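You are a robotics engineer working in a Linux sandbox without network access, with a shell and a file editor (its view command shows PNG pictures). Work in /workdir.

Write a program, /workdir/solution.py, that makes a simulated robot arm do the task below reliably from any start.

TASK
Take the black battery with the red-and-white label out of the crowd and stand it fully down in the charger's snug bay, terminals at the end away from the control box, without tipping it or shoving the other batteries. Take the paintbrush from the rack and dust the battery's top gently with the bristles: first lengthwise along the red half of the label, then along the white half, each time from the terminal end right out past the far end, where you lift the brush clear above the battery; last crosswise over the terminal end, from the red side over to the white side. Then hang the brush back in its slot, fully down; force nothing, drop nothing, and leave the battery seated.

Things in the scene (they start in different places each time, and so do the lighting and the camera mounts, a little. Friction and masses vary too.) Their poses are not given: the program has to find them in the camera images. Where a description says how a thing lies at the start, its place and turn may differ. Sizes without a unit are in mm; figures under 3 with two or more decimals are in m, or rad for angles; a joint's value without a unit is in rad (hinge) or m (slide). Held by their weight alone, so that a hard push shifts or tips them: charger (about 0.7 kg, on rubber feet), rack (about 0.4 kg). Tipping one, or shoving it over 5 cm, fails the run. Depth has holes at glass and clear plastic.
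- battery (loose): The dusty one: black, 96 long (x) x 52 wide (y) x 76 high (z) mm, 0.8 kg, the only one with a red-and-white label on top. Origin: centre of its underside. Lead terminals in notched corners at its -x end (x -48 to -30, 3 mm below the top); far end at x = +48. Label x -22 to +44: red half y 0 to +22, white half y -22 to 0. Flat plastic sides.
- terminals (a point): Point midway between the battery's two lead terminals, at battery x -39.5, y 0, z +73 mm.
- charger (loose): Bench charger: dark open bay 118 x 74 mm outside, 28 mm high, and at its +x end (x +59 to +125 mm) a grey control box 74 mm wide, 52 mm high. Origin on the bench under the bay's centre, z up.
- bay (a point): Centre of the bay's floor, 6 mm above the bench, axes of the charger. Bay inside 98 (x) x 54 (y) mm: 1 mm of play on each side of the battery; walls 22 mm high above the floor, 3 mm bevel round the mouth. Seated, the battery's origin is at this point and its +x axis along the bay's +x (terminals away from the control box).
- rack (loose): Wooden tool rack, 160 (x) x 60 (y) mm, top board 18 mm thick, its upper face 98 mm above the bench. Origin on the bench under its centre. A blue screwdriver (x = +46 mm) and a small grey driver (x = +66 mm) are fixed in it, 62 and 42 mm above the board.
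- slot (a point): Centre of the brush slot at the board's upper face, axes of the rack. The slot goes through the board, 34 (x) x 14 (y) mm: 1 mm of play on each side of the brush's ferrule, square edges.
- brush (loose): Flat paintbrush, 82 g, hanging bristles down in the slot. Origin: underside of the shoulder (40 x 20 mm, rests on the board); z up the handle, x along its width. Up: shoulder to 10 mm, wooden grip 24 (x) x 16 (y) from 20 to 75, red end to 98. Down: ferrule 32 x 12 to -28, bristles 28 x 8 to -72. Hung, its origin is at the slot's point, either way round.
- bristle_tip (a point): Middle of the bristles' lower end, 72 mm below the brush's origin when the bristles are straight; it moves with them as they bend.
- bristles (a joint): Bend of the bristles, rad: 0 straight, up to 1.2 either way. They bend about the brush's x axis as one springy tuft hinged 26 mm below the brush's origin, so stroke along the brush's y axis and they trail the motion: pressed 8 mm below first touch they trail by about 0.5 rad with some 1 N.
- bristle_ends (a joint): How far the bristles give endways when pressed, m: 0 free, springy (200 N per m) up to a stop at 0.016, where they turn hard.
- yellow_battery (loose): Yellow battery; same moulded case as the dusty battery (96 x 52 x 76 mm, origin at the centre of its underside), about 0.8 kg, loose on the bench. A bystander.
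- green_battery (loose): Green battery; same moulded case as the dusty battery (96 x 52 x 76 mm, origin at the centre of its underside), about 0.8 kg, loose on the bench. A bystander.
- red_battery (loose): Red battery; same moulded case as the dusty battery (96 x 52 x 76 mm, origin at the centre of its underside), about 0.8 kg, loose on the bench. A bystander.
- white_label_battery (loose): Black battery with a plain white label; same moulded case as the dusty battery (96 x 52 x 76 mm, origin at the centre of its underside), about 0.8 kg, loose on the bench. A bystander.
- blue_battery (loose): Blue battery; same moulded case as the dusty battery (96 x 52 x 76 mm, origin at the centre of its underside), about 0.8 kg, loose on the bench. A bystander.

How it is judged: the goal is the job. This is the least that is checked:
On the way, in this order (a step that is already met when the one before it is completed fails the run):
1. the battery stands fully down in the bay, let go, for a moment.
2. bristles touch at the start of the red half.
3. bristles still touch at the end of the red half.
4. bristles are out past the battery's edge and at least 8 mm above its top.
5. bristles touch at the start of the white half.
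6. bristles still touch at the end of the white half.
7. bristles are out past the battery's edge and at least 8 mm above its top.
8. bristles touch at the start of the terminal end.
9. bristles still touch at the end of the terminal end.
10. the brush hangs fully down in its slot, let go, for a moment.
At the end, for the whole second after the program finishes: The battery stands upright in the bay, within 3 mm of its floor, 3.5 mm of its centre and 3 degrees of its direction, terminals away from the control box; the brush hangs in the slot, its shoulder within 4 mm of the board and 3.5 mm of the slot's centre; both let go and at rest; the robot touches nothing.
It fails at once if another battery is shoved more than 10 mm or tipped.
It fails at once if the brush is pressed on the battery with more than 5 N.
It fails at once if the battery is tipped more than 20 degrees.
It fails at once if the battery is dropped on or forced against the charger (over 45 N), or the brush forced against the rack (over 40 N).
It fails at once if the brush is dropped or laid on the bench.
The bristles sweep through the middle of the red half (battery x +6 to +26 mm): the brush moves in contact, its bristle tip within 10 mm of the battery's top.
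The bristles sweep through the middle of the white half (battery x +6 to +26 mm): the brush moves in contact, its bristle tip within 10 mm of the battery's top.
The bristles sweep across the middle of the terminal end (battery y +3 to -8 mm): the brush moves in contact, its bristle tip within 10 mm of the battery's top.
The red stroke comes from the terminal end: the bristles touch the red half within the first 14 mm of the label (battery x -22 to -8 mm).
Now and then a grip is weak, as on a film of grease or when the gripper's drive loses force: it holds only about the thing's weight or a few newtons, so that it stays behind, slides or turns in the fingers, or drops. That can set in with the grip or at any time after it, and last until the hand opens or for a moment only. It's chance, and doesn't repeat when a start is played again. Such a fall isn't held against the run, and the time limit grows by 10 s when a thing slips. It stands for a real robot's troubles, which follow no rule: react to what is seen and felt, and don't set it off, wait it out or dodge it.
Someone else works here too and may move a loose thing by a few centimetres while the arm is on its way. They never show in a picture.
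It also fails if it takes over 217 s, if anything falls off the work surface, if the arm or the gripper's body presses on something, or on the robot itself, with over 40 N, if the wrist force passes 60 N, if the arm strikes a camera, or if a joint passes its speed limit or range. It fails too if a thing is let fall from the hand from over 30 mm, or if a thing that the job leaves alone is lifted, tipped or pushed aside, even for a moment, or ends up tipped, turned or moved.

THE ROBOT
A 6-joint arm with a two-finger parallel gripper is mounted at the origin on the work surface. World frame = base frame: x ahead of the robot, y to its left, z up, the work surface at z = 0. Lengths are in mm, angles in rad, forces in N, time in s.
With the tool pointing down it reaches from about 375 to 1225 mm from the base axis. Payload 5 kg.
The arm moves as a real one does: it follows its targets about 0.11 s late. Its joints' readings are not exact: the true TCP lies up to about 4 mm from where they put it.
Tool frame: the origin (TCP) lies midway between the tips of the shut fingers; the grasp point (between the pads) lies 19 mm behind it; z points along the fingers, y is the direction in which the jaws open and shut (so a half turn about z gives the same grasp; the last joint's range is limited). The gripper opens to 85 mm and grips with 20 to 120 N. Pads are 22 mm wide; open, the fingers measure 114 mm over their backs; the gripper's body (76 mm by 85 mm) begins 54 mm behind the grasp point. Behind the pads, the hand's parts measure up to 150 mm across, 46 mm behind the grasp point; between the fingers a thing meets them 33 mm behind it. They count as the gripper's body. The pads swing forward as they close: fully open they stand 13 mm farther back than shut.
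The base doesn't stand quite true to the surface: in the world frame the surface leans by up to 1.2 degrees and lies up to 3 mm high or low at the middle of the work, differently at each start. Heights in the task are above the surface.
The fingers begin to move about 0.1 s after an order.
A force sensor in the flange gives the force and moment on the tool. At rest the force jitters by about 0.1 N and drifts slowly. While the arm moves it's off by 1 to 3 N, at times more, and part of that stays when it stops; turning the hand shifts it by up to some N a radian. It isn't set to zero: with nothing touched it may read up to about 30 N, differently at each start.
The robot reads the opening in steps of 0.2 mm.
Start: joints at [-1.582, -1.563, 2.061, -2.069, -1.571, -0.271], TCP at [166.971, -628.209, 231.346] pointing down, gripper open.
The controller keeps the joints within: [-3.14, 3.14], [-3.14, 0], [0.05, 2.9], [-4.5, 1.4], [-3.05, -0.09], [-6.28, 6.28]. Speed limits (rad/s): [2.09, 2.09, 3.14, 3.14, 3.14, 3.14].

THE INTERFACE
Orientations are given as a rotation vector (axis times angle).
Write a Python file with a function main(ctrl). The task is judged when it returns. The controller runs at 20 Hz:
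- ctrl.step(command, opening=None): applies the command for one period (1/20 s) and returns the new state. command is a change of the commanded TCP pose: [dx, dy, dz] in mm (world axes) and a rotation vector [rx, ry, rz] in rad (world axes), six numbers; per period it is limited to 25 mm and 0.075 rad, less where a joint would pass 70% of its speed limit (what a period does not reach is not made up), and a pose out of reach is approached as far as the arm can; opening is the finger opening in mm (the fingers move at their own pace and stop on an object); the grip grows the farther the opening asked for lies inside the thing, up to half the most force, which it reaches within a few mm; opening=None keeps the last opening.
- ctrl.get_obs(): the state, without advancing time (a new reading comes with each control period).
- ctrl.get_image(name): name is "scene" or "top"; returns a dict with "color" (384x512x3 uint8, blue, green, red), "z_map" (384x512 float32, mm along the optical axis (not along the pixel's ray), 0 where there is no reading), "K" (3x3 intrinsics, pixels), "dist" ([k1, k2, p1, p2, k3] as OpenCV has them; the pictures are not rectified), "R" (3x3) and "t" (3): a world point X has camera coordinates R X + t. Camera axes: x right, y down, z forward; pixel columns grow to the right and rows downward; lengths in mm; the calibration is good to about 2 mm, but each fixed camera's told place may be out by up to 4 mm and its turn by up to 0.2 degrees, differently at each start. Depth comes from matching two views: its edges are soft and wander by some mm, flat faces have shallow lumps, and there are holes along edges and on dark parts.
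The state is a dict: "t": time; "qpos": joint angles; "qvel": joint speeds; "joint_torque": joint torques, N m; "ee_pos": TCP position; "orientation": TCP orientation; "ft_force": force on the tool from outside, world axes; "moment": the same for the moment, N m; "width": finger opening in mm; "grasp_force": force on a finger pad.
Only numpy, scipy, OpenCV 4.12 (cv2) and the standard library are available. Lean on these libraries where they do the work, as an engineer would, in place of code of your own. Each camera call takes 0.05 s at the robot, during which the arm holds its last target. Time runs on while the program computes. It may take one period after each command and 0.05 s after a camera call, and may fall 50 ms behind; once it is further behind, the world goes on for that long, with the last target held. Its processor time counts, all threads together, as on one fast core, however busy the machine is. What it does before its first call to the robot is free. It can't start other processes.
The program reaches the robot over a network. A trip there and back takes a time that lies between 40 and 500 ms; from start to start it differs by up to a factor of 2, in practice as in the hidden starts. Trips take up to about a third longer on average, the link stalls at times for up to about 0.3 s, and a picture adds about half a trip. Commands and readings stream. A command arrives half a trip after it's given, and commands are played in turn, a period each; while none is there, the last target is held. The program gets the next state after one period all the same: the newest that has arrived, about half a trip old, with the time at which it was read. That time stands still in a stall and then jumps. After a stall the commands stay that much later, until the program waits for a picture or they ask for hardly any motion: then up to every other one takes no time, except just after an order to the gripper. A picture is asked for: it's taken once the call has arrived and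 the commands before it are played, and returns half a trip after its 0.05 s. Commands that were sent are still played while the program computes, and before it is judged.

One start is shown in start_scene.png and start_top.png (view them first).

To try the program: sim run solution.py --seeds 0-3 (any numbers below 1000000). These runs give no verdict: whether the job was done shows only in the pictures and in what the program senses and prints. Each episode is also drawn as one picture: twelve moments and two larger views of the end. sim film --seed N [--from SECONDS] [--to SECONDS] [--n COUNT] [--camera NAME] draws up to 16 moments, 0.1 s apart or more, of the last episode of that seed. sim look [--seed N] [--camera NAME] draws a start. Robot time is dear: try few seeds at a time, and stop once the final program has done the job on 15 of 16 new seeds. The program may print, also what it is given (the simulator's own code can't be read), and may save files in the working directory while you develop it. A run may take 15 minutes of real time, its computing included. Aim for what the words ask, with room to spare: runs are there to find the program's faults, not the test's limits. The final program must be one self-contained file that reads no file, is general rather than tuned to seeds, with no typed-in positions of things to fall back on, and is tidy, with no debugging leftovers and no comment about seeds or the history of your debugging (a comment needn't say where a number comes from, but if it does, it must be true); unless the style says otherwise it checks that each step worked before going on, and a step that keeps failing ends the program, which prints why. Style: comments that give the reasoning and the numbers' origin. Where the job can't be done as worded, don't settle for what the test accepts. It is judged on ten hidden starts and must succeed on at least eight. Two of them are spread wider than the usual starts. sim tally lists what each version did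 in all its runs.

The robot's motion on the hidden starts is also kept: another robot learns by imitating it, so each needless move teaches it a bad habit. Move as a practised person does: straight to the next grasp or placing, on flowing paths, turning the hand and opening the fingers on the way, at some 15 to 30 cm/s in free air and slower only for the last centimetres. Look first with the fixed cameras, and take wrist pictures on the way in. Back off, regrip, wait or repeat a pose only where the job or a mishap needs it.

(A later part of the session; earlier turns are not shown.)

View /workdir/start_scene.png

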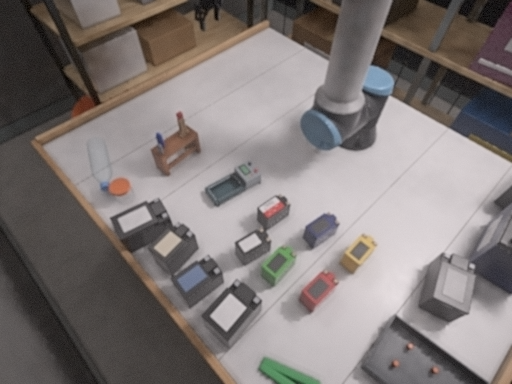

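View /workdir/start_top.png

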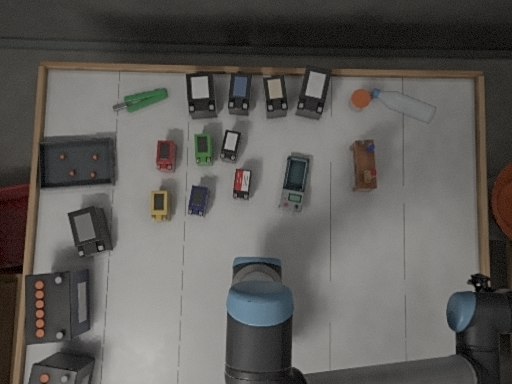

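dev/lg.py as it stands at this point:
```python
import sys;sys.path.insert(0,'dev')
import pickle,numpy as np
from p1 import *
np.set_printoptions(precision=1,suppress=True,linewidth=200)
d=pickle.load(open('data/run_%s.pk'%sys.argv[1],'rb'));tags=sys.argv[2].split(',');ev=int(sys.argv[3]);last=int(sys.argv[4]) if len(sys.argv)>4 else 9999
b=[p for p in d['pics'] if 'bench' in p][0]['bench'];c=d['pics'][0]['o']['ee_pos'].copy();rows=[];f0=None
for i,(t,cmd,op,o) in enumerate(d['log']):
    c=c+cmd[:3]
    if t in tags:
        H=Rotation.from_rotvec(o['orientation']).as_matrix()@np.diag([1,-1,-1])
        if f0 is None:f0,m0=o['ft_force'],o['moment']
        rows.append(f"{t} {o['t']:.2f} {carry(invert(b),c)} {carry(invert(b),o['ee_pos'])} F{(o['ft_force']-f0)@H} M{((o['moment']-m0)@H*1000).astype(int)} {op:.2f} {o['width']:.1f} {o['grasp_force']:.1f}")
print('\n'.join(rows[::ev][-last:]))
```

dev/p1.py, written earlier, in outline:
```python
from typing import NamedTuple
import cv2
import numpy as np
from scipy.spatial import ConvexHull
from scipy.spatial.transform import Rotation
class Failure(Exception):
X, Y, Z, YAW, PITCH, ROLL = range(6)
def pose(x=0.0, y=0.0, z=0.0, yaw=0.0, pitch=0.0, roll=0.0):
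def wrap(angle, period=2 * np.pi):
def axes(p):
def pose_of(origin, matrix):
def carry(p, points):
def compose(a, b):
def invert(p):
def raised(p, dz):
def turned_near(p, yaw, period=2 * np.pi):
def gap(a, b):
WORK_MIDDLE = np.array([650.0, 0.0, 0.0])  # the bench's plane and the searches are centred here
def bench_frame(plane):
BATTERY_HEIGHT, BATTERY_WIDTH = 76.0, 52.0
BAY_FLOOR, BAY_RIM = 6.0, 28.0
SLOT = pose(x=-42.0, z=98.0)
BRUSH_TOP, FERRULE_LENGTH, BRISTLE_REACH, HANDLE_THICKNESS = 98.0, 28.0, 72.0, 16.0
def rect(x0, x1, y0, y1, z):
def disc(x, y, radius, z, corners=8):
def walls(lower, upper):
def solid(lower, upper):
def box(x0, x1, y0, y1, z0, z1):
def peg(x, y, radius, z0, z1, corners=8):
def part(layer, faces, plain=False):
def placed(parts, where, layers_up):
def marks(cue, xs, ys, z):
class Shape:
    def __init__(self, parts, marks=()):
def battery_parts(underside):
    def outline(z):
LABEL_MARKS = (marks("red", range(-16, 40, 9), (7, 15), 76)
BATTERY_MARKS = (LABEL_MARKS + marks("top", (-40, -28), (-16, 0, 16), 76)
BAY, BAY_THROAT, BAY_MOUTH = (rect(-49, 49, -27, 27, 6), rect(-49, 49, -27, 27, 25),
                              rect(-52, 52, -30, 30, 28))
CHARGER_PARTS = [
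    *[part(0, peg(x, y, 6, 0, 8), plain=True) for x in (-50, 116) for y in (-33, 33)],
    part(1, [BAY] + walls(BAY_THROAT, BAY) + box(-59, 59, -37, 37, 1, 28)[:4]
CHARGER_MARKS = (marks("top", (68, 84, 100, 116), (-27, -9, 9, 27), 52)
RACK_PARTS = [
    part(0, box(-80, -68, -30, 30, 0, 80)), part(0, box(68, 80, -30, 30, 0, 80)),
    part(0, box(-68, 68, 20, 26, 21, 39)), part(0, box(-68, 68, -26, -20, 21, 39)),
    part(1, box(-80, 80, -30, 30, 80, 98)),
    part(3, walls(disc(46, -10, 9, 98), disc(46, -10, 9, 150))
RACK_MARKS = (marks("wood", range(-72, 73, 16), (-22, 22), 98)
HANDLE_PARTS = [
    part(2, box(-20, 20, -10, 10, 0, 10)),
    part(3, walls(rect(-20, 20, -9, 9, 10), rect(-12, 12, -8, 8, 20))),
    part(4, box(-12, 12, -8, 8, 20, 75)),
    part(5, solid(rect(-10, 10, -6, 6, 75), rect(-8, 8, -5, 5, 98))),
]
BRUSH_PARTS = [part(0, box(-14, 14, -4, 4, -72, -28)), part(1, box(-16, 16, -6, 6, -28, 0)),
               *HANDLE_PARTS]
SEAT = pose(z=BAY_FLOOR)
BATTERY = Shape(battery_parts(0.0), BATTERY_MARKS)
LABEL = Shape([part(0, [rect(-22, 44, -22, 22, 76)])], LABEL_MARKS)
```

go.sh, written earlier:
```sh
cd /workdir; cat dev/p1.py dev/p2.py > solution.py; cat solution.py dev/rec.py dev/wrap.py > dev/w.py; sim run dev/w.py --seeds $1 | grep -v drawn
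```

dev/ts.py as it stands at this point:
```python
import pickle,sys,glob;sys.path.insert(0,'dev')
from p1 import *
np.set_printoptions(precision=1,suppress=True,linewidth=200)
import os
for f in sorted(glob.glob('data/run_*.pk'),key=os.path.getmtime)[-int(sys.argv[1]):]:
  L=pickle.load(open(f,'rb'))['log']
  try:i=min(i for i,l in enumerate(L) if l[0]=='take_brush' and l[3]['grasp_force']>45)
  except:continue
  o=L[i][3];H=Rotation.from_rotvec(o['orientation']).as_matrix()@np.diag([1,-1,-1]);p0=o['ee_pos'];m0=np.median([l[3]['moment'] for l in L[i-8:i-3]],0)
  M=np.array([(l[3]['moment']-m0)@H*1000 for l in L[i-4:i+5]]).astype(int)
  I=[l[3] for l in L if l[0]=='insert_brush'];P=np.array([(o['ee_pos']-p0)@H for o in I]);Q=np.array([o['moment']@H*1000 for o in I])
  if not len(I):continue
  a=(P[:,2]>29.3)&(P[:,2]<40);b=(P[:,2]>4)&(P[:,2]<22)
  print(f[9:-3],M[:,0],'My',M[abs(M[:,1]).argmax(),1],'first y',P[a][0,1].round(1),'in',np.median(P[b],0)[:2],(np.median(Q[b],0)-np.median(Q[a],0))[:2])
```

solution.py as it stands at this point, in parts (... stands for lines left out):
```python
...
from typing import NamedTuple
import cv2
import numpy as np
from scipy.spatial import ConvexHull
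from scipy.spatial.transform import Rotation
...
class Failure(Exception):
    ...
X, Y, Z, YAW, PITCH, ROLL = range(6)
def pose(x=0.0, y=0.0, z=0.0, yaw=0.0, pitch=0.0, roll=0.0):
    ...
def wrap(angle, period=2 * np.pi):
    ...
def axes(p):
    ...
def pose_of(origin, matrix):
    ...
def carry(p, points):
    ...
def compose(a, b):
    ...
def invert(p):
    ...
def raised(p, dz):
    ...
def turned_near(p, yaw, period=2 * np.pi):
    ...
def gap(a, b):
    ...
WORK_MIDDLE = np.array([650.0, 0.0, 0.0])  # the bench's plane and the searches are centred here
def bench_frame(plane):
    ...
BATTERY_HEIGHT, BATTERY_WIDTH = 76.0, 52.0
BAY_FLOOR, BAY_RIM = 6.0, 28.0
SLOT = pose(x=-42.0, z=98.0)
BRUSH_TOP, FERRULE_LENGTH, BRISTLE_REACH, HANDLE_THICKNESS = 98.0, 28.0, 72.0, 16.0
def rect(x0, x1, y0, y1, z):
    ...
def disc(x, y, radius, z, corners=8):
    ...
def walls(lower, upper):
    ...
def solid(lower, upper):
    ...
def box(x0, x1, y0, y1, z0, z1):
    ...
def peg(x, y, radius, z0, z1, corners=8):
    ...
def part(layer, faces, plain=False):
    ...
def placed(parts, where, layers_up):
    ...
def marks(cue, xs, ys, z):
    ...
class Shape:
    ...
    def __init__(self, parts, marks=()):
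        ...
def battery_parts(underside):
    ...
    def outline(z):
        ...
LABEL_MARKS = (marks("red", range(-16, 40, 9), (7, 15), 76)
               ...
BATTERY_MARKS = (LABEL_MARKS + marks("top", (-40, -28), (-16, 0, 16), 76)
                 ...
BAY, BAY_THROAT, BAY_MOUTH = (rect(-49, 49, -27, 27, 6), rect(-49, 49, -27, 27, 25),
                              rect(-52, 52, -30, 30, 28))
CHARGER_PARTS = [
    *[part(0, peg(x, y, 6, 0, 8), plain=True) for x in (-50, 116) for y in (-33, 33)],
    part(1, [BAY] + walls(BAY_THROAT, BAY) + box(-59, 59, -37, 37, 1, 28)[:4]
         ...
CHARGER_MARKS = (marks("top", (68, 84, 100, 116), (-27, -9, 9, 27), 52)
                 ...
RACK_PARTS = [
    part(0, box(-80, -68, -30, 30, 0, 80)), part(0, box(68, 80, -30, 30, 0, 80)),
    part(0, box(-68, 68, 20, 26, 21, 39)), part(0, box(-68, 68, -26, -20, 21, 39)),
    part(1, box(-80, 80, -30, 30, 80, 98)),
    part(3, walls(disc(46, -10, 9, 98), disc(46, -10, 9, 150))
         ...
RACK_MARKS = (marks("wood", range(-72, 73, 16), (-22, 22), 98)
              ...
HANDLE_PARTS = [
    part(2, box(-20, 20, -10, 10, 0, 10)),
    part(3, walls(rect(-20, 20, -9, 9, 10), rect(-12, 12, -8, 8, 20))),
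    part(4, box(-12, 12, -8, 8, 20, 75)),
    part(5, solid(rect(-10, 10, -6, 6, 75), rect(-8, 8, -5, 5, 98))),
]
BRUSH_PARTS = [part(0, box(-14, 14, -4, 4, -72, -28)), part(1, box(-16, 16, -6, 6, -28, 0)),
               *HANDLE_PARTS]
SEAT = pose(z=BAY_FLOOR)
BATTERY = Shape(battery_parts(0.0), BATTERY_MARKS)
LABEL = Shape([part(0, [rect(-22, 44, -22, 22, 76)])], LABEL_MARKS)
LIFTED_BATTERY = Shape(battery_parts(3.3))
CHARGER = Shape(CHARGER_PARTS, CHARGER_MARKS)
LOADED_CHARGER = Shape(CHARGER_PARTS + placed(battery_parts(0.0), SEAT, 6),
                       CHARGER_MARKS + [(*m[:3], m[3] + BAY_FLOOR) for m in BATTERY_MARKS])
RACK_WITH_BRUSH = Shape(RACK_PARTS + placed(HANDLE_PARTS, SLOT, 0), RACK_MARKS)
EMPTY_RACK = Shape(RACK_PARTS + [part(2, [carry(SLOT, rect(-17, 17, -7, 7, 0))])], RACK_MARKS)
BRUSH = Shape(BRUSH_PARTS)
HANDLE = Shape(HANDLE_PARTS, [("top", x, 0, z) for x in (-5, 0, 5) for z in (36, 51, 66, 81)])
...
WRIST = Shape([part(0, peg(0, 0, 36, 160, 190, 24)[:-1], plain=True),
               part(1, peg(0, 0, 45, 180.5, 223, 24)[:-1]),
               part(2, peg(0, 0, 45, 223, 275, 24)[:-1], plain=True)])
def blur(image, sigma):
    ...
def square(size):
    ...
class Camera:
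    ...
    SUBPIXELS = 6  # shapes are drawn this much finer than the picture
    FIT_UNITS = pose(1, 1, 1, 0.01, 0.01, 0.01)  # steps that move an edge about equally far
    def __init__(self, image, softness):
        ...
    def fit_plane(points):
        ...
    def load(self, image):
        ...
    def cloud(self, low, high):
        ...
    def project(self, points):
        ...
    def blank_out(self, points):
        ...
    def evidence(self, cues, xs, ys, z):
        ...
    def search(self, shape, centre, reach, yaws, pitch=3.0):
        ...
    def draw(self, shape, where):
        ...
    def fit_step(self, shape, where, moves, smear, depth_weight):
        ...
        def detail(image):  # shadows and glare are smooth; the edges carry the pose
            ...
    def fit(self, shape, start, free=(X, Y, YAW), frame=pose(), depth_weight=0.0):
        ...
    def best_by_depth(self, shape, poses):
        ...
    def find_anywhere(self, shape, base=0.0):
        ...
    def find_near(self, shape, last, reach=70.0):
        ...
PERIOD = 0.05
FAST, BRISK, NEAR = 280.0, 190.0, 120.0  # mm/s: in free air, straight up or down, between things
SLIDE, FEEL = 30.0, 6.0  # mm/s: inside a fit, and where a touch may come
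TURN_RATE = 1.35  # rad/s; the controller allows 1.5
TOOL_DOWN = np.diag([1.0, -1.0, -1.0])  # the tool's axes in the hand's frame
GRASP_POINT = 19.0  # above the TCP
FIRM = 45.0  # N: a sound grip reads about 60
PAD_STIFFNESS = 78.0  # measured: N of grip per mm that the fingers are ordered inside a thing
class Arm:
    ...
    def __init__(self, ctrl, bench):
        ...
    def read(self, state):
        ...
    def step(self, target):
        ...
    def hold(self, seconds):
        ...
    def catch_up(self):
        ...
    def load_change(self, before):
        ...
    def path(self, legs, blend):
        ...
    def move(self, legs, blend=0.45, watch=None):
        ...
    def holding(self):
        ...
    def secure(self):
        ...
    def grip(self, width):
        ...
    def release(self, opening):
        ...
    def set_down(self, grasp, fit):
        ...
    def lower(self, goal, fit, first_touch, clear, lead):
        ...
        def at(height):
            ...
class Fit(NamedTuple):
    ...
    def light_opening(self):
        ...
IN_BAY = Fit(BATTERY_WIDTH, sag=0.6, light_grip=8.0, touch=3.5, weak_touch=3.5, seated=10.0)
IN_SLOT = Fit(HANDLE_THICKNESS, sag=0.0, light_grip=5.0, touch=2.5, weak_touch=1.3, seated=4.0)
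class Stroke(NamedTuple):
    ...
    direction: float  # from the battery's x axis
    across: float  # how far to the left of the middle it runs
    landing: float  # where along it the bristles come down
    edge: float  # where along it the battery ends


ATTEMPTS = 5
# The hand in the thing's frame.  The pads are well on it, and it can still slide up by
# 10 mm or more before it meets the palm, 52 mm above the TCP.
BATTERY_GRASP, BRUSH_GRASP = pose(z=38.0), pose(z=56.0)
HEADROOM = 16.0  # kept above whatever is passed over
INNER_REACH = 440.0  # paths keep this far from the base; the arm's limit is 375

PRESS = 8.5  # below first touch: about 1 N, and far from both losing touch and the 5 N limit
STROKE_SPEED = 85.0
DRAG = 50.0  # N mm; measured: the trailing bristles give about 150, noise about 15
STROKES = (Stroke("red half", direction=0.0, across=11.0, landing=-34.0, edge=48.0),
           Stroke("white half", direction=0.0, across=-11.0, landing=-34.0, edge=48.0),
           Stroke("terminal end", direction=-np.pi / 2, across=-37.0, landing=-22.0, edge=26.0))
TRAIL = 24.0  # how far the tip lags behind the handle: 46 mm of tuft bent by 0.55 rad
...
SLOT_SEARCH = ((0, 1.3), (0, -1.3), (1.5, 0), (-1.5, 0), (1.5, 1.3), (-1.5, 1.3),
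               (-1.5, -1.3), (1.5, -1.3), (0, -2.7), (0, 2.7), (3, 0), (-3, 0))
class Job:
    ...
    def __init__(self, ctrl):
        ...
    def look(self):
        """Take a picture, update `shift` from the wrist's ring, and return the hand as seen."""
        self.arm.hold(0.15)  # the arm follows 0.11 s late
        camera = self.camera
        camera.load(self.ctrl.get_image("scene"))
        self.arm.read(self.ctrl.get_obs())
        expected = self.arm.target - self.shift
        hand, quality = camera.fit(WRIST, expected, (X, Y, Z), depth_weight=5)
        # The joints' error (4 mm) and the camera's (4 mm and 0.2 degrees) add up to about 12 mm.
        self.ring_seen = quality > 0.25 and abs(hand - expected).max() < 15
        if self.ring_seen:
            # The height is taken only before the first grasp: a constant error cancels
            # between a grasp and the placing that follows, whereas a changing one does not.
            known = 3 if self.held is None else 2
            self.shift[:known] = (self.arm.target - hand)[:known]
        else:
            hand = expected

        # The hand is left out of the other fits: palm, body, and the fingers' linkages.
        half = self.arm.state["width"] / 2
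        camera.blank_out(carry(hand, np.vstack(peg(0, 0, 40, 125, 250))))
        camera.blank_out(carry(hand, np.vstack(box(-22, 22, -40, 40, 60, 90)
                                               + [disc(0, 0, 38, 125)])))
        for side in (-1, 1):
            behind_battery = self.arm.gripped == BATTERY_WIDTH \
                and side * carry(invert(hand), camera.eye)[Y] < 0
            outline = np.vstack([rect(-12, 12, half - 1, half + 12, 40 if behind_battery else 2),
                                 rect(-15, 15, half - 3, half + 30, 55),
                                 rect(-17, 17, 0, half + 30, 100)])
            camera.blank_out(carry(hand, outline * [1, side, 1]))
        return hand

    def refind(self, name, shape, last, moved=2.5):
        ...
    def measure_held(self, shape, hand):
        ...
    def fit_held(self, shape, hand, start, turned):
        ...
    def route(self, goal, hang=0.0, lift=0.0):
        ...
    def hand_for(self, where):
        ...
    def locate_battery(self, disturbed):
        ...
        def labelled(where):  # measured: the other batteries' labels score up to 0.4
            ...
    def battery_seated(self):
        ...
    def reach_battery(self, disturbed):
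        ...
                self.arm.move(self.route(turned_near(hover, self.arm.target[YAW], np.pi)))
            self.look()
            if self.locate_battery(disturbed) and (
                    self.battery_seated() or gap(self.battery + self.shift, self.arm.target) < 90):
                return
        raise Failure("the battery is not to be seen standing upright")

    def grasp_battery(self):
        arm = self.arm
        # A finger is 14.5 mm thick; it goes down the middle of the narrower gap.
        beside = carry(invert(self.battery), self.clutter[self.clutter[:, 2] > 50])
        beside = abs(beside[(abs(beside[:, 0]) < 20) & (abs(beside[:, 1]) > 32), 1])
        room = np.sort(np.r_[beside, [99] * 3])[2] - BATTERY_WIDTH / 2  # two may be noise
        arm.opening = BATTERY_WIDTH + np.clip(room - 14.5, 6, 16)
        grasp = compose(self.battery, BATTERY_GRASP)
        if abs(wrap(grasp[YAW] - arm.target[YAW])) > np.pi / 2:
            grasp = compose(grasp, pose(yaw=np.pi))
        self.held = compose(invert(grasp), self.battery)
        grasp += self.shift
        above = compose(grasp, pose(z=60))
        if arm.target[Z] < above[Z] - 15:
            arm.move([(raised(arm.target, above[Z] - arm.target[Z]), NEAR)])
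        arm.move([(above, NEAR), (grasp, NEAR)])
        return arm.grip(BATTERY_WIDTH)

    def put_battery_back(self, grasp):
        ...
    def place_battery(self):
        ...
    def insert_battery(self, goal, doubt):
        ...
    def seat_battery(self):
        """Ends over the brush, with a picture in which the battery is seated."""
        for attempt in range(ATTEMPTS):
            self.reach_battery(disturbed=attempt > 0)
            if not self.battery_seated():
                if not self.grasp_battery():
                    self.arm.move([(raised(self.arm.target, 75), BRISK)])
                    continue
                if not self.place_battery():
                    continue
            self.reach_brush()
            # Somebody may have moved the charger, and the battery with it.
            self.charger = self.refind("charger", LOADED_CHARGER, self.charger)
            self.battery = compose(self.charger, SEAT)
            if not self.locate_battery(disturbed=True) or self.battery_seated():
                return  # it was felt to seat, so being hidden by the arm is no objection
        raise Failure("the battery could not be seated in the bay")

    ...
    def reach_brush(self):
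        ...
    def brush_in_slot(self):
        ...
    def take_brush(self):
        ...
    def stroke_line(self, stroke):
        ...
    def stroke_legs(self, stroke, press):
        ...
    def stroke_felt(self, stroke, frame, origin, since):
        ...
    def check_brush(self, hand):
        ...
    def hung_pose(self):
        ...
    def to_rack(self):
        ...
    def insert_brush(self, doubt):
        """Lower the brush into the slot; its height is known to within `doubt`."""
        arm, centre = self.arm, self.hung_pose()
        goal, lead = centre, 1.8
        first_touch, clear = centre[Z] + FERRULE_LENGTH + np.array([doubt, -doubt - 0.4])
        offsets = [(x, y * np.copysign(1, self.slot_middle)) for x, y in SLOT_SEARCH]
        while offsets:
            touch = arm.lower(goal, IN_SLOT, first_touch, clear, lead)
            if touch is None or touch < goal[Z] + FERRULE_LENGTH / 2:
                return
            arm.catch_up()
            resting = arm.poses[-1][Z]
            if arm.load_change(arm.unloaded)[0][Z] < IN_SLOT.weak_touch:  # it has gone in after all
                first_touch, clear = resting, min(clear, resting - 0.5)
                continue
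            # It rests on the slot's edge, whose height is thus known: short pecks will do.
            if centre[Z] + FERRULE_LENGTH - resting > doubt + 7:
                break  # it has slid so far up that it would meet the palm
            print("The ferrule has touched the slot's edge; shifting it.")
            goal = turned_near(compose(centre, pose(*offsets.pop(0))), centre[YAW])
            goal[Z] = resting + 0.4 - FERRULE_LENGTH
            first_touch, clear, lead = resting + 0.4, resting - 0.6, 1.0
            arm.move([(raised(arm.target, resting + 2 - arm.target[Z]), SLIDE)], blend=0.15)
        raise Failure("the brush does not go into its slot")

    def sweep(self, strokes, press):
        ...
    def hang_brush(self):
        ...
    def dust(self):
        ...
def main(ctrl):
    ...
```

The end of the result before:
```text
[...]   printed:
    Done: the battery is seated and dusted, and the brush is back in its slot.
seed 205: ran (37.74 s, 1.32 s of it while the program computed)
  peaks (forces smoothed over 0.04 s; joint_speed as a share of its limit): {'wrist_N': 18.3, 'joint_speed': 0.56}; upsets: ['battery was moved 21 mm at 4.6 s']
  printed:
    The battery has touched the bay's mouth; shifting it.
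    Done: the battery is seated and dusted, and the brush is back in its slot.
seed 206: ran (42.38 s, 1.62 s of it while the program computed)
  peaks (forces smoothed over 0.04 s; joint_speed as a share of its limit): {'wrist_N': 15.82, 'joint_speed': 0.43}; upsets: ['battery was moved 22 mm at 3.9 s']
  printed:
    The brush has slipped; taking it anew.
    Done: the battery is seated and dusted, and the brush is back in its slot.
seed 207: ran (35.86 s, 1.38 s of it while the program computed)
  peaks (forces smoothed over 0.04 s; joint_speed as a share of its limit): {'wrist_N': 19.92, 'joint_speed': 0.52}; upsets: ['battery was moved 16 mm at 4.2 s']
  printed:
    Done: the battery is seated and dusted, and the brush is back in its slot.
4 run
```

```bash
cd /workdir; ls -t pics/film*_200.png; sim film --seed 200 --from 5.5 --to 7.0 --n 4; sim look --seed 200 --camera top
```

```text
pics/film_71_200.png
picture: /workdir/pics/part_3_200.png
picture: /workdir/pics/look_3.png
```

View /workdir/pics/film_71_200.png

View /workdir/pics/look_3.png

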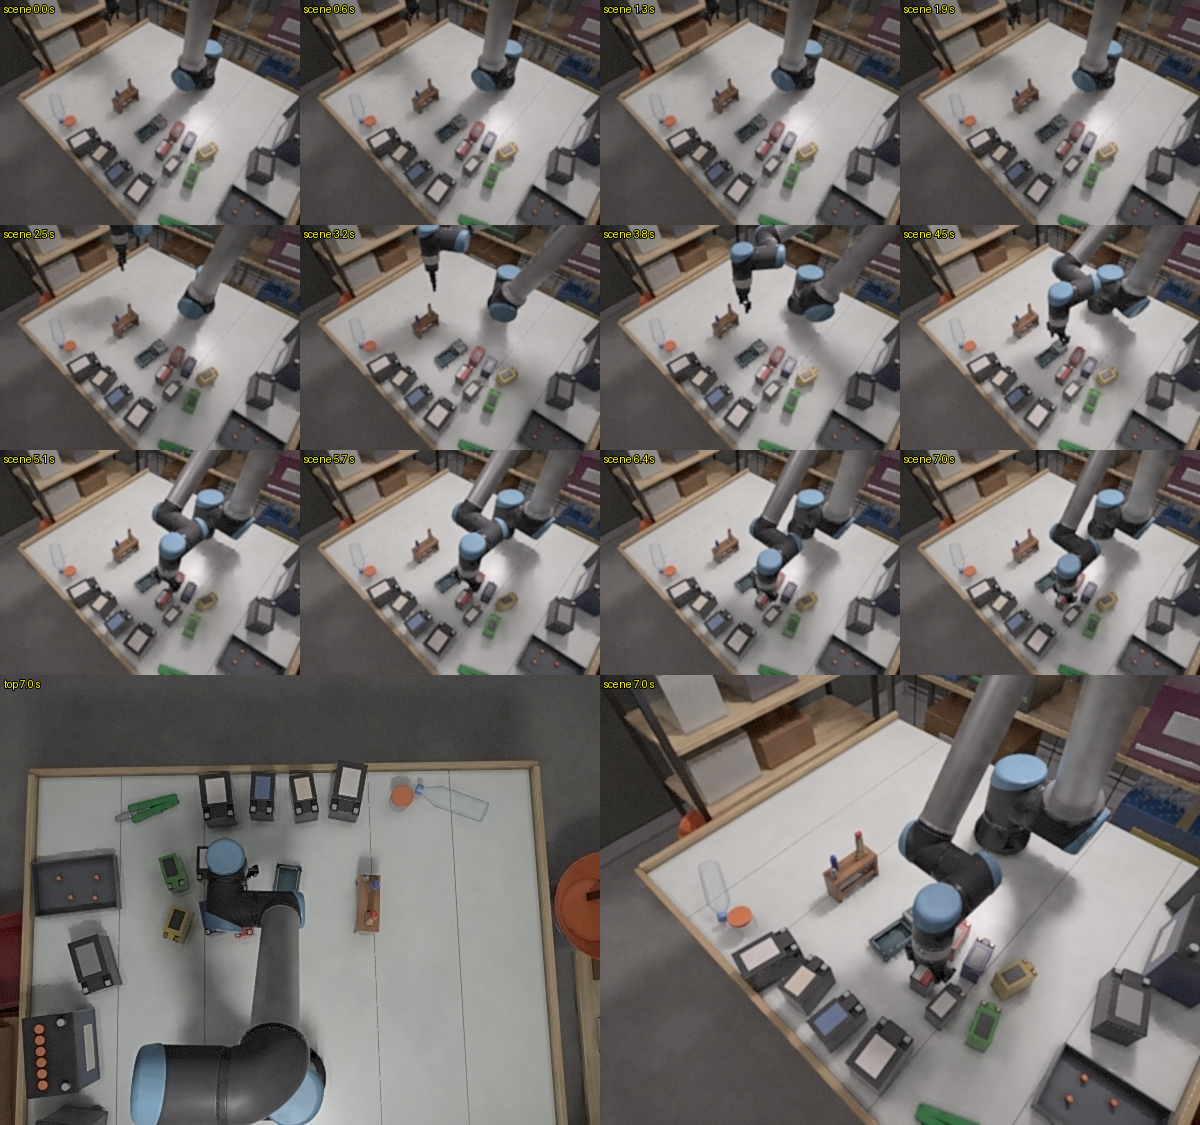

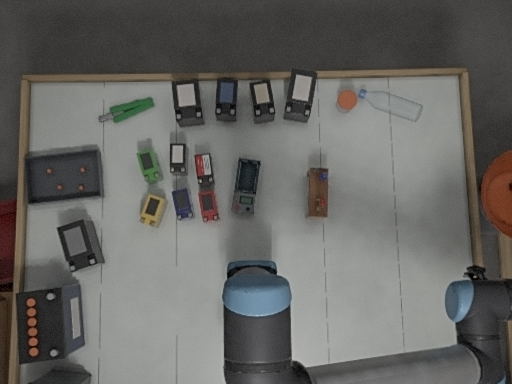

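```bash
cd /workdir; sh dev/go.sh 200 | tee /tmp/o; k=$(ls -t data/run_*.pk | head -1 | sed 's/.*run_//;s/.pk//'); echo $k; python3 dev/lg.py $k grasp_battery 1 14; cat > dev/tg.py <<'E'
import pickle,glob,os,sys,numpy as np
sys.path.insert(0,'dev');from p1 import *
np.set_printoptions(precision=1,suppress=True,linewidth=200)
for f in sorted(glob.glob('data/run_*.pk'),key=os.path.getmtime)[-int(sys.argv[1]):]:
    d=pickle.load(open(f,'rb'));L=d['log'];T=np.array([l[0] for l in L]);I=np.where(T=='grasp_battery')[0]
    if not len(I):continue
    i=I[np.r_[np.diff(I)>1,True]][0];b=d['pics'][2]['bench'];o=L[i][3];H=Rotation.from_rotvec(o['orientation']).as_matrix()@np.diag([1,-1,-1])
    F=np.array([(l[3]['ft_force']-L[i-6][3]['ft_force'])@H for l in L[i-3:i+3]])
    print(f[9:-3],carry(invert(b),o['ee_pos'])[2].round(1),'Fz',F[:,2],'w',np.array([l[3]['width'] for l in L[i-3:i+3]]),'g',np.array([l[3]['grasp_force'] for l in L[i-1:i+3]]))
E
python3 dev/tg.py 28
```

```text
seed 200: stopped at 6.38 s: the arm or the gripper's body pressed on something with over 40 N (gripper body on battery_c1) (6.38 s, 0.36 s of it while the program computed)
  peaks (forces smoothed over 0.04 s; joint_speed as a share of its limit): {'wrist_N': 7.38, 'joint_speed': 0.31}
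  printed:
    0.0-0.7 __init__ [574.  147.9   6.4] [552.    5.1 170.4] [ 484.2 -226.    -3.1]
    4.2-4.8 look [  1.7  -0.5 -13.1] 
    4.8-4.8 locate_battery True [   1.8 -144.5    0.  -164.1    0.     0. ]
    saved 24915_23400
1 run
24915_23400
grasp_battery 5.65 [575.9 147.4  42.1] [575.4 147.1  72.1] F[-0.1  1.1  0.3] M[ 14 -45   0] 68.00 67.9 0.0
grasp_battery 5.69 [575.9 147.4  36.7] [575.7 147.2  67.3] F[-0.5  1.2  0.7] M[ -5 -29 -16] 68.00 67.9 0.0
grasp_battery 5.75 [575.9 147.4  32.2] [575.8 147.3  60.8] F[-0.6 -0.5  0.7] M[-4 -3 16] 68.00 67.9 0.0
grasp_battery 5.80 [575.9 147.4  28.9] [575.9 147.4  55.1] F[0.1 0.2 0.7] M[-13  -5   4] 68.00 67.9 0.0
grasp_battery 5.83 [575.9 147.4  26.7] [575.9 147.4  51.2] F[0.5 0.5 0.4] M[  2  -8 -14] 68.00 67.9 0.0
grasp_battery 5.91 [575.9 147.4  25.5] [575.9 147.4  42.7] F[0.7 0.4 1.7] M[-15  -2   5] 68.00 67.9 0.0
grasp_battery 5.96 [575.9 147.4  25. ] [575.8 147.4  37.5] F[-0.1  0.5  0.4] M[ -1 -10   2] 68.00 67.9 0.0
grasp_battery 6.01 [575.9 147.4  24.9] [575.8 147.4  33.1] F[-0.1  0.5  0.3] M[ -8 -10   3] 68.00 67.9 0.0
grasp_battery 6.06 [575.9 147.4  24.9] [575.7 147.4  29.8] F[-0.3 -0.2  0.6] M[-29  -4  -2] 46.00 67.9 0.0
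grasp_battery 6.11 [575.9 147.4  24.9] [575.7 147.4  27.4] F[ 0.1  0.1 -0.4] M[-3 -6  3] 46.00 67.9 0.0
grasp_battery 6.14 [575.9 147.4  24.9] [575.7 147.4  26.4] F[ 0.1  0.1 -0.1] M[ 1 -6  2] 46.00 67.9 0.0
grasp_battery 6.18 [575.9 147.4  24.9] [575.7 147.4  25.6] F[0.  0.5 0.2] M[-6 -4 -7] 46.00 67.9 0.0
grasp_battery 6.24 [575.9 147.4  24.9] [575.7 147.4  25.1] F[0.2 0.  0.2] M[-10 -10   2] 46.00 67.9 0.0
grasp_battery 6.30 [575.9 147.4  24.9] [575.8 147.4  24.9] F[ 0.1 -0.1  0. ] M[ 3 -8 -3] 46.00 63.3 0.0
6566_21606 38.2 Fz [-0.5 -0.5  4.7  8.8  4.8  5.1] w [67.9 64.4 55.1 51.3 51.3 51.3] g [ 3.6 66.1 65.5 65.5]
18581_21607 38.1 Fz [ 0.5  0.5  0.3 -0.2  2.7  3.4] w [67.9 63.3 56.2 51.3 51.3 51.3] g [ 0.  64.9 65.7 65.6]
39939_21608 40.0 Fz [0.6 0.9 4.3 3.9 5.8 5.9] w [57.9 57.9 53.3 51.3 51.3 51.3] g [ 1.2 66.3 66.8 66.8]
20881_21617 40.8 Fz [ 0.6  0.7 46.   4.1  3.3  3.4] w [65.5 62.2 51.5 51.3 51.3 51.3] g [44.9 66.4 66.6 66.6]
39292_21772 36.9 Fz [0.6 0.5 1.8 4.  4.6 4.3] w [64.4 61.  53.7 51.5 51.5 51.5] g [ 0.7 64.6 64.6 64.6]
30890_21773 39.8 Fz [ 0.5  0.6  0.6 -4.8  3.4  2.8] w [67.9 63.3 63.3 51.3 51.3 51.3] g [ 0.  66.1 67.8 67.6]
12634_21774 37.6 Fz [-0.  -0.1  5.8  5.1  4.7  4.7] w [67.5 61.  53.7 51.3 51.3 51.3] g [ 3.3 66.9 66.5 66.5]
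14254_21776 36.8 Fz [ 0.6  0.3  0.1 -4.3  4.4  3.4] w [67.9 65.5 57.5 51.3 51.3 51.3] g [ 0.  65.3 66.9 67. ]
18963_21834 39.6 Fz [ 0.2  0.5  0.7 -4.3  9.1  4.7] w [67.9 65.5 58.6 51.3 51.3 51.3] g [ 0.  65.5 68.1 67.2]
10067_21835 40.0 Fz [ 0.2  0.3  0.2 52.2  5.7  4.9] w [67.9 65.5 57.5 51.5 51.3 51.3] g [ 0. 45. 65. 65.]
1603_21841 40.0 Fz [-0.2 -0.3 13.2  4.8  2.9  3.2] w [66.6 61.  52.4 51.3 51.3 51.3] g [ 7.5 66.6 66.7 66.6]
31500_21842 38.5 Fz [0.1 0.4 0.3 7.6 5.2 4.8] w [67.5 62.2 54.8 51.3 51.3 51.3] g [ 0.  65.7 65.2 65.2]
25229_21888 37.2 Fz [0.7 0.7 5.8 2.9 5.5 4.9] w [67.9 61.  53.7 51.3 51.3 51.3] g [ 4.  64.8 65.2 65.2]
40896_21899 38.8 Fz [-0.2 -0.4 -0.3 49.8  5.4  3.4] w [67.9 62.2 54.8 51.5 51.3 51.3] g [ 0.  46.2 66.5 66.5]
30890_22087 38.1 Fz [ 1.1  1.  10.5 -4.4  4.4  3.5] w [67.9 64.4 56.2 51.3 51.3 51.3] g [ 5.2 65.5 67.  67.1]
14254_22160 36.3 Fz [ 0.6  0.4  0.2 -4.1  4.1  3.3] w [67.9 65.5 57.5 51.3 51.3 51.3] g [ 0.  65.2 66.7 66.8]
33956_22339 40.1 Fz [ 0.  -0.1 -0.   5.3  2.9  2.9] w [67.9 62.2 56.2 51.5 51.5 51.5] g [ 0.  65.6 65.3 65.3]
10276_22340 41.7 Fz [ 0.5  0.7 51.3  2.3  4.5  4.8] w [65.5 58.6 51.5 51.3 51.3 51.3] g [44.6 64.8 64.6 64.6]
12051_22340 39.5 Fz [0.6 0.6 0.7 7.  3.3 3. ] w [66.6 59.7 54.8 51.3 51.3 51.3] g [ 0.  67.6 66.8 66.8]
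4588_22368 36.6 Fz [-1.1 -0.9 -0.7 -2.1  4.5  4.1] w [67.9 67.5 61.  51.3 51.3 51.3] g [ 0.  65.8 66.6 66.6]
12051_22480 40.9 Fz [ 0.4  0.5  9.5 -1.   4.2  4.1] w [66.6 59.7 52.4 51.3 51.3 51.3] g [ 6.1 66.8 67.4 67.4]
33956_22547 40.6 Fz [0.  0.2 0.1 1.7 2.9 3.1] w [67.9 61.  56.2 51.3 51.3 51.3] g [ 0.  65.4 65.3 65.3]
34087_22909 37.4 Fz [ 0.5 -0.   0.1 56.3 -1.7  3.9] w [67.9 65.5 58.6 51.5 51.3 51.5] g [ 0.  47.4 65.  65.8]
52635_22949 38.3 Fz [ 0.6  0.6  0.9 -1.4  4.1  4.7] w [67.9 62.2 54.8 51.3 51.3 51.3] g [ 0.  65.5 66.2 66.2]
34087_23083 38.0 Fz [ 0.5  0.   0.2 52.  -1.6  3.8] w [67.9 65.5 58.6 51.5 51.3 51.5] g [ 0.  47.4 64.8 65.5]
52635_23171 39.2 Fz [ 0.8  0.8  1.1 -1.2  5.3  4.8] w [67.5 62.2 53.7 51.3 51.3 51.3] g [ 0.  65.5 66.3 66.3]
34087_23229 38.0 Fz [ 0.5  0.1  0.3 51.4  5.2  3.7] w [67.9 65.5 58.6 51.5 51.5 51.5] g [ 0.  47.4 65.4 65.5]
24915_23400 24.9 Fz [-0.4 -0.1 -0.2 -0.3] w [67.9 67.9 67.9 63.3] g [0. 0.]
```

```bash
cd /workdir; cat > dev/tr.py <<'E'
import sys,glob,pickle,os;sys.path.insert(0,'.')
from solution import *
np.set_printoptions(precision=1,suppress=True,linewidth=220)
T=[]
for f in sorted(glob.glob('data/run_*.pk'),key=os.path.getmtime)[-28:]:
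    d=pickle.load(open(f,'rb'));cam=Camera(d['pics'][1]['im'],.9);p=d['pics'][2];cam.load(p['im']);e=p['target']-p['shift'];out=[]
    for dz,dw in((0,5),(0,20),(-5,5),(5,5)):
        h,q=cam.fit(WRIST,raised(e,dz),(X,Y,Z),depth_weight=dw);out.append(f'{(p["target"]-h)[:3]} {q:.2f}')
    h,q=cam.fit(WRIST,e,(X,Y),depth_weight=5);out.append(f'XY {(p["target"]-h)[:2]} {q:.2f}')
    h,q=cam.fit(WRIST,h,(X,Y,Z),depth_weight=5);out.append(f'then {(p["target"]-h)[:3]} {q:.2f}')
    print(f[9:-3],p['shift'][:2],*out)
u,v=cam.project(carry(e,[0,0,200])).astype(int);x=cv2.resize(cam.colour[v-50:v+50,u-50:u+50],None,fx=8,fy=8,interpolation=cv2.INTER_CUBIC)
for z in(180.5,223):
  for q in cam.project(carry(e,disc(0,0,45,z,24))):cv2.circle(x,tuple(((q-[u-50,v-50]+.5)*8).astype(int).tolist()),2,(0,255,0),-1)
cv2.imwrite('pics/z.png',x)
E
python3 dev/tr.py
```

View /workdir/pics/z.png

```text
6566_21606 [-2.3  2.9] [ 1.1 -1.7 -0.2] 0.63 [ 0.9 -1.7 -0.4] 0.63 [ 1.1 -1.6 -0.2] 0.63 [ 1.1 -1.7 -0.2] 0.62 XY [ 1.1 -1.6] 0.62 then [ 1.1 -1.7 -0.2] 0.63
18581_21607 [-2.2 -2. ] [ 3.8 -2.6 -0.2] 0.68 [ 3.4 -2.4 -1. ] 0.68 [ 3.8 -2.6 -0.2] 0.68 [ 3.8 -2.6 -0.3] 0.68 XY [ 3.9 -2.4] 0.68 then [ 3.8 -2.6 -0.3] 0.68
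39939_21608 [-2.9 -2.8] [-1.1 -0.8  1.7] 0.72 [-1.4 -0.9  1. ] 0.72 [-1.1 -0.8  1.6] 0.72 [-1.1 -0.8  1.7] 0.72 XY [-1.6 -1. ] 0.72 then [-1.1 -0.8  1.7] 0.72
20881_21617 [ 1.3 -2.5] [ 5.1 -1.5  2.6] 0.69 [ 4.9 -1.5  2.1] 0.69 [ 5.1 -1.5  2.6] 0.69 [ 5.2 -1.5  2.7] 0.69 XY [ 4.  -1.5] 0.68 then [ 5.2 -1.5  2.7] 0.69
39292_21772 [-2.4 -0.2] [ 3.6 -2.9 -1.3] 0.68 [ 3.5 -2.9 -1.5] 0.68 [ 3.6 -2.9 -1.3] 0.68 [ 3.6 -2.9 -1.3] 0.68 XY [ 4.4 -2.8] 0.68 then [ 3.6 -2.9 -1.3] 0.68
30890_21773 [-0.1  1.4] [ 1.8 -1.3  1.7] 0.41 [ 1.9 -0.1  1.2] 0.48 [ 1.7 -1.5  1.7] 0.40 [ 1.8 -1.1  1.7] 0.42 XY [ 1.3 -1.2] 0.42 then [ 1.6 -1.9  1.7] 0.40
12634_21774 [-1.   1.1] [ 3.1 -1.  -0.7] 0.60 [ 2.8 -1.  -1.1] 0.60 [ 3.1 -1.  -0.7] 0.60 [ 3.  -1.  -0.8] 0.60 XY [ 3.3 -0.9] 0.60 then [ 3.1 -1.  -0.7] 0.59
14254_21776 [ 1.8 -0. ] [ 5.2 -1.2 -1.3] 0.66 [ 4.6 -1.1 -2.5] 0.65 [ 5.2 -1.2 -1.3] 0.66 [ 5.2 -1.2 -1.3] 0.66 XY [ 5.7 -1.3] 0.66 then [ 5.2 -1.2 -1.3] 0.66
18963_21834 [-1.2  1. ] [ 1.6 -2.6  1.4] 0.50 [ 1.4 -2.6  1.3] 0.51 [ 1.6 -2.6  1.4] 0.51 [ 1.6 -2.6  1.4] 0.50 XY [ 1.2 -2.9] 0.51 then [ 1.6 -2.6  1.4] 0.50
10067_21835 [-5.1  2.9] [-1.6 -1.4  1.9] 0.72 [-2.1 -1.5  1.5] 0.73 [-1.6 -1.4  1.9] 0.72 [-1.7 -1.3  1.9] 0.73 XY [-2.4 -2. ] 0.72 then [-1.6 -1.4  1.9] 0.72
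1603_21841 [-2.  -5.8] [ 1.4 -3.9  1.8] 0.64 [ 1.2 -3.9  1.6] 0.64 [ 1.4 -3.9  1.8] 0.64 [ 1.4 -3.9  1.8] 0.64 XY [ 0.5 -3.8] 0.63 then [ 1.4 -3.9  1.8] 0.64
31500_21842 [2.  1.4] [ 4.5 -0.9  0.2] 0.60 [ 4.4 -1.2  0.2] 0.59 [ 4.5 -0.9  0.2] 0.60 [ 4.5 -0.9  0.2] 0.60 XY [ 4.4 -0.9] 0.60 then [ 4.5 -0.9  0.2] 0.60
25229_21888 [3.2 2.7] [ 4.2 -0.  -1.1] 0.73 [ 4.1 -0.2 -1.2] 0.72 [ 4.2 -0.  -1.1] 0.73 [ 4.2 -0.  -1.1] 0.73 XY [4.9 0. ] 0.72 then [ 4.2 -0.  -1.1] 0.73
40896_21899 [-1.   0.3] [2.7 2.  0.7] 0.59 [2.6 2.2 0.6] 0.59 [2.7 2.  0.7] 0.59 [2.7 2.  0.7] 0.59 XY [2.2 2.1] 0.58 then [2.7 2.  0.8] 0.59
30890_22087 [-0.2  1.5] [ 1.1 -1.5  0.2] 0.39 [ 1.3 -0.3 -0. ] 0.47 [ 1.1 -1.1  0.3] 0.41 [ 1.  -1.9  0.5] 0.38 XY [ 1.  -1.6] 0.38 then [ 1.  -1.9  0.5] 0.38
14254_22160 [ 1.8 -0. ] [ 4.9 -1.2 -1.8] 0.67 [ 4.3 -1.1 -2.9] 0.66 [ 4.9 -1.2 -1.8] 0.67 [ 4.9 -1.2 -1.8] 0.67 XY [ 5.6 -1.2] 0.67 then [ 4.9 -1.2 -1.9] 0.66
33956_22339 [ 2.1 -2.4] [ 5.3 -3.   1.8] 0.65 [ 5.2 -3.4  1.6] 0.65 [ 5.3 -3.   1.8] 0.65 [ 5.3 -3.   1.8] 0.65 XY [ 4.5 -3.3] 0.65 then [ 5.3 -3.   1.8] 0.65
10276_22340 [-2.6  2.2] [ 3.2 -0.8  3.5] 0.71 [ 2.8 -1.2  2.8] 0.70 [ 3.1 -0.9  3.4] 0.70 [ 3.1 -0.9  3.4] 0.70 XY [ 1.  -1.3] 0.69 then [ 3.1 -1.   3.3] 0.70
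12051_22340 [-1.6  0.6] [3.4 0.6 1.3] 0.47 [3.2 0.5 1.1] 0.48 [3.6 0.4 1.7] 0.49 [3.4 0.6 1.3] 0.47 XY [3.  0.5] 0.48 then [3.6 0.4 1.7] 0.49
4588_22368 [ 1.8 -1.4] [ 8.2 -1.7 -1.6] 0.69 [ 8.1 -1.6 -1.7] 0.69 [ 8.2 -1.7 -1.6] 0.69 [ 8.2 -1.7 -1.6] 0.69 XY [ 9.3 -1.8] 0.69 then [ 8.2 -1.7 -1.6] 0.69
12051_22480 [-1.6  0.6] [3.9 1.1 2.6] 0.48 [3.6 1.1 2. ] 0.49 [3.9 1.1 2.6] 0.49 [3.9 1.  2.8] 0.51 XY [3.1 0.6] 0.49 then [4.  1.  2.7] 0.49
33956_22547 [ 2.1 -2.4] [ 5.6 -3.   2.4] 0.66 [ 5.5 -3.6  2.2] 0.65 [ 5.6 -3.   2.4] 0.66 [ 5.6 -3.   2.4] 0.66 XY [ 4.6 -3.5] 0.66 then [ 5.6 -3.   2.4] 0.65
34087_22909 [-1.3 -0. ] [ 2.2 -1.1 -0.6] 0.69 [ 2.  -1.1 -0.8] 0.69 [ 2.2 -1.1 -0.5] 0.70 [ 2.2 -1.1 -0.5] 0.70 XY [ 2.5 -1. ] 0.70 then [ 2.2 -1.1 -0.5] 0.70
52635_22949 [-1.9 -6.1] [ 2.8 -5.6  0.1] 0.73 [ 2.6 -5.7 -0.3] 0.73 [ 2.8 -5.6  0.1] 0.73 [ 2.8 -5.6  0.1] 0.73 XY [ 2.8 -5.6] 0.73 then [ 2.8 -5.6  0.1] 0.73
34087_23083 [-1.4 -0.1] [ 2.6 -1.   0. ] 0.70 [ 2.4 -1.1 -0.3] 0.70 [ 2.7 -1.   0.1] 0.70 [ 2.6 -1.   0. ] 0.70 XY [ 2.7 -1. ] 0.69 then [ 2.7 -1.   0. ] 0.70
52635_23171 [-1.9 -6.1] [ 3.3 -5.6  1. ] 0.73 [ 3.  -5.7  0.6] 0.74 [ 3.3 -5.6  1. ] 0.73 [ 3.3 -5.6  1. ] 0.73 XY [ 2.9 -5.7] 0.73 then [ 3.3 -5.6  1. ] 0.73
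34087_23229 [-1.4 -0.1] [ 2.6 -1.   0. ] 0.70 [ 2.4 -1.  -0.3] 0.70 [ 2.6 -1.   0.1] 0.70 [ 2.6 -1.   0. ] 0.70 XY [ 2.6 -1. ] 0.70 then [ 2.6 -1.   0. ] 0.70
24915_23400 [-3.  -0.3] [  1.7  -0.5 -13.1] 0.59 [  1.3  -0.7 -14.1] 0.59 [  1.7  -0.5 -12.8] 0.59 [  1.6  -0.5 -13.7] 0.59 XY [ 1.6 -0.4] 0.64 then [  1.6  -0.5 -14.5] 0.59
```

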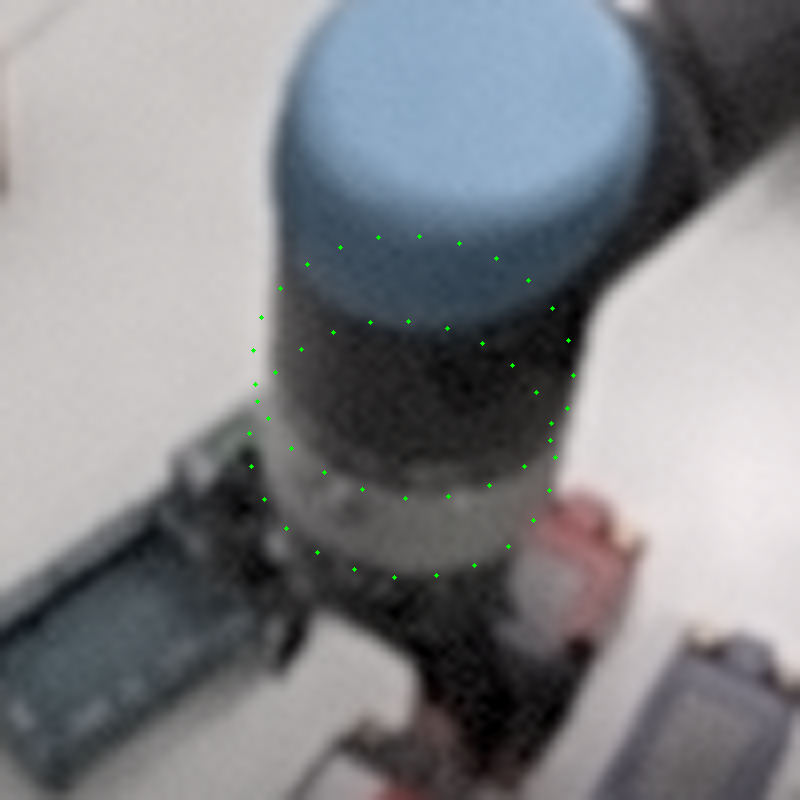

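```bash
cd /workdir; python3 - <<'E'
F='dev/p2.py';s=open(F).read()
def rep(a,b,n=1):
    global s
    assert s.count(a)==n,(a,s.count(a))
    s=s.replace(a,b);open(F,'w').write(s)
rep('''        # The joints' error (4 mm) and''','''        if abs(hand[Z] - expected[Z]) > 5:  # more than the joints are out: misled by shading
            hand, quality = camera.fit(WRIST, expected, (X, Y), depth_weight=5)
        # The joints' error (4 mm) and''')
rep("pose(z=38.0)","pose(z=40.0)")
rep('''# The hand in the thing's frame.  The pads are well on it, and it can still slide up by
# 10 mm or more before it meets the palm, 52 mm above the TCP.
''','''# The hand in the thing's frame.  The pads are well on it, and its top stays 10 mm or more
# below the linkage between the fingers, which is 52 mm above the TCP.
''')
rep("so far up that it would meet the palm","so far up that it would meet the linkage")
E
cat dev/p1.py dev/p2.py > solution.py; sh dev/go.sh 200,202,205
```

```text
seed 200: ran (35.61 s, 1.33 s of it while the program computed)
  peaks (forces smoothed over 0.04 s; joint_speed as a share of its limit): {'wrist_N': 17.94, 'joint_speed': 0.56}
  printed:
    0.0-0.8 __init__ [574.  148.    6.5] [551.9   5.1 170.4] [ 484.2 -225.9   -3.2]
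    4.3-4.9 look [ 1.3 -0.6  0. ] 
    4.9-4.9 locate_battery True [   1.9 -144.6    0.  -163.9    0.     0. ]
    9.5-9.9 look [-0.6 -2.   1.5] 
    9.9-10.0 measure_held [ 1.7 -0.7  0.5] faltered False
    10.1-13.4 lower touch 0.5 grip 8.1
    15.3-15.7 look [ 0.8 -2.8  2.8] 
    15.8-15.9 locate_battery True [0.9 0.4 6.  0.1 0.  0. ]
    19.5-20.0 look [ 1.7 -1.9  1.5] 
    20.0-20.1 refind battery [-0.3  0.1  0.1]
    20.1-20.2 measure_held [0.  1.5 0. ] faltered False
    28.9-29.4 look [ 0.6 -2.4  2.4] 
    29.4-29.6 measure_held [0.  4.6 0. ] faltered False
    29.6-32.8 lower touch -0.1 grip 3.3
    33.7-34.1 look [ 0.9 -1.9  2.5] 
    [139. 122.]
    [136. 130.]
    [204. 188.]
    Done: the battery is seated and dusted, and the brush is back in its slot.
    saved 24915_23489
seed 202: ran (39.6 s, 1.18 s of it while the program computed)
  peaks (forces smoothed over 0.04 s; joint_speed as a share of its limit): {'wrist_N': 17.08, 'joint_speed': 0.46}
  printed:
    0.0-1.1 __init__ [623.8 267.4   3.6] [ 512.2 -138.5 -174.8] [ 418.  -354.3   10.1]
    5.0-5.6 look [ 3.3 -0.6  1. ] 
    5.6-5.7 locate_battery True [-148.1 -394.3    0.   178.2    0.     0. ]
    10.5-11.1 look [ 1.7 -4.  -1.2] 
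    11.1-11.1 measure_held [-1.6 -3.2  0.2] faltered False
    11.2-14.0 lower touch 19.0 grip 6.7
    14.5-16.7 lower touch -0.2 grip 7.8
    18.6-19.2 look [-0.2 -4.4 -1.3] 
    19.2-19.3 locate_battery True [0.4 1.  6.  0.4 0.  0. ]
    22.9-23.5 look [ 2.3 -2.9 -0.1] 
    23.5-23.6 refind battery [ 0.1 -0.   0.3]
    23.6-23.7 measure_held [0.  0.1 0. ] faltered False
    32.4-33.0 look [-0.6 -4.2 -0.9] 
    33.1-33.2 measure_held [ 0.  -0.7  0. ] faltered False
    33.2-36.6 lower touch -0.1 grip 2.6
    37.5-38.1 look [-0.2 -4.4 -1.4] 
    [138. 135.]
    [139. 138.]
    [161. 156.]
    Done: the battery is seated and dusted, and the brush is back in its slot.
    saved 36652_23496
seed 205: ran (37.86 s, 1.31 s of it while the program computed)
  peaks (forces smoothed over 0.04 s; joint_speed as a share of its limit): {'wrist_N': 21.49, 'joint_speed': 0.56}; upsets: ['battery was moved 21 mm at 4.4 s']
  printed:
    0.0-0.7 __init__ [520.4 312.1   8.1] [431.7   2.6 171.2] [ 527.2 -283.3  -11.7]
    4.8-5.3 look [ 3.6 -0.   0.7] 
    5.3-5.4 locate_battery True [ -41.1 -298.4    0.  -163.     0.     0. ]
    10.0-10.4 look [ 2.5 -2.2  2. ] 
    10.4-10.5 measure_held [ 1.2 -1.3 -1.3] faltered False
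    10.6-12.7 lower touch 19.7 grip 6.6
    The battery has touched the bay's mouth; shifting it.
    13.3-16.0 lower touch 1.0 grip 8.6
    17.9-18.3 look [ 0.9 -3.3  1.4] 
    18.4-18.5 locate_battery True [-1.3 -0.1  6.   0.1  0.   0. ]
    22.0-22.5 look [ 1.8 -1.9  1.2] 
    22.5-22.6 refind battery [0.3 0.4 0.1]
    22.6-22.7 measure_held [0.  4.7 0. ] faltered False
    31.4-31.9 look [ 1.  -4.3  1.7] 
    31.9-32.1 measure_held [ 0.  -2.4  0. ] faltered False
    32.1-35.1 lower touch 0.0 grip 3.1
    36.0-36.4 look [ 1.5 -2.6  2.1] 
    [115. 114.]
    [115. 109.]
    [200. 184.]
    Done: the battery is seated and dusted, and the brush is back in its slot.
    saved 1429_23492
3 run
```

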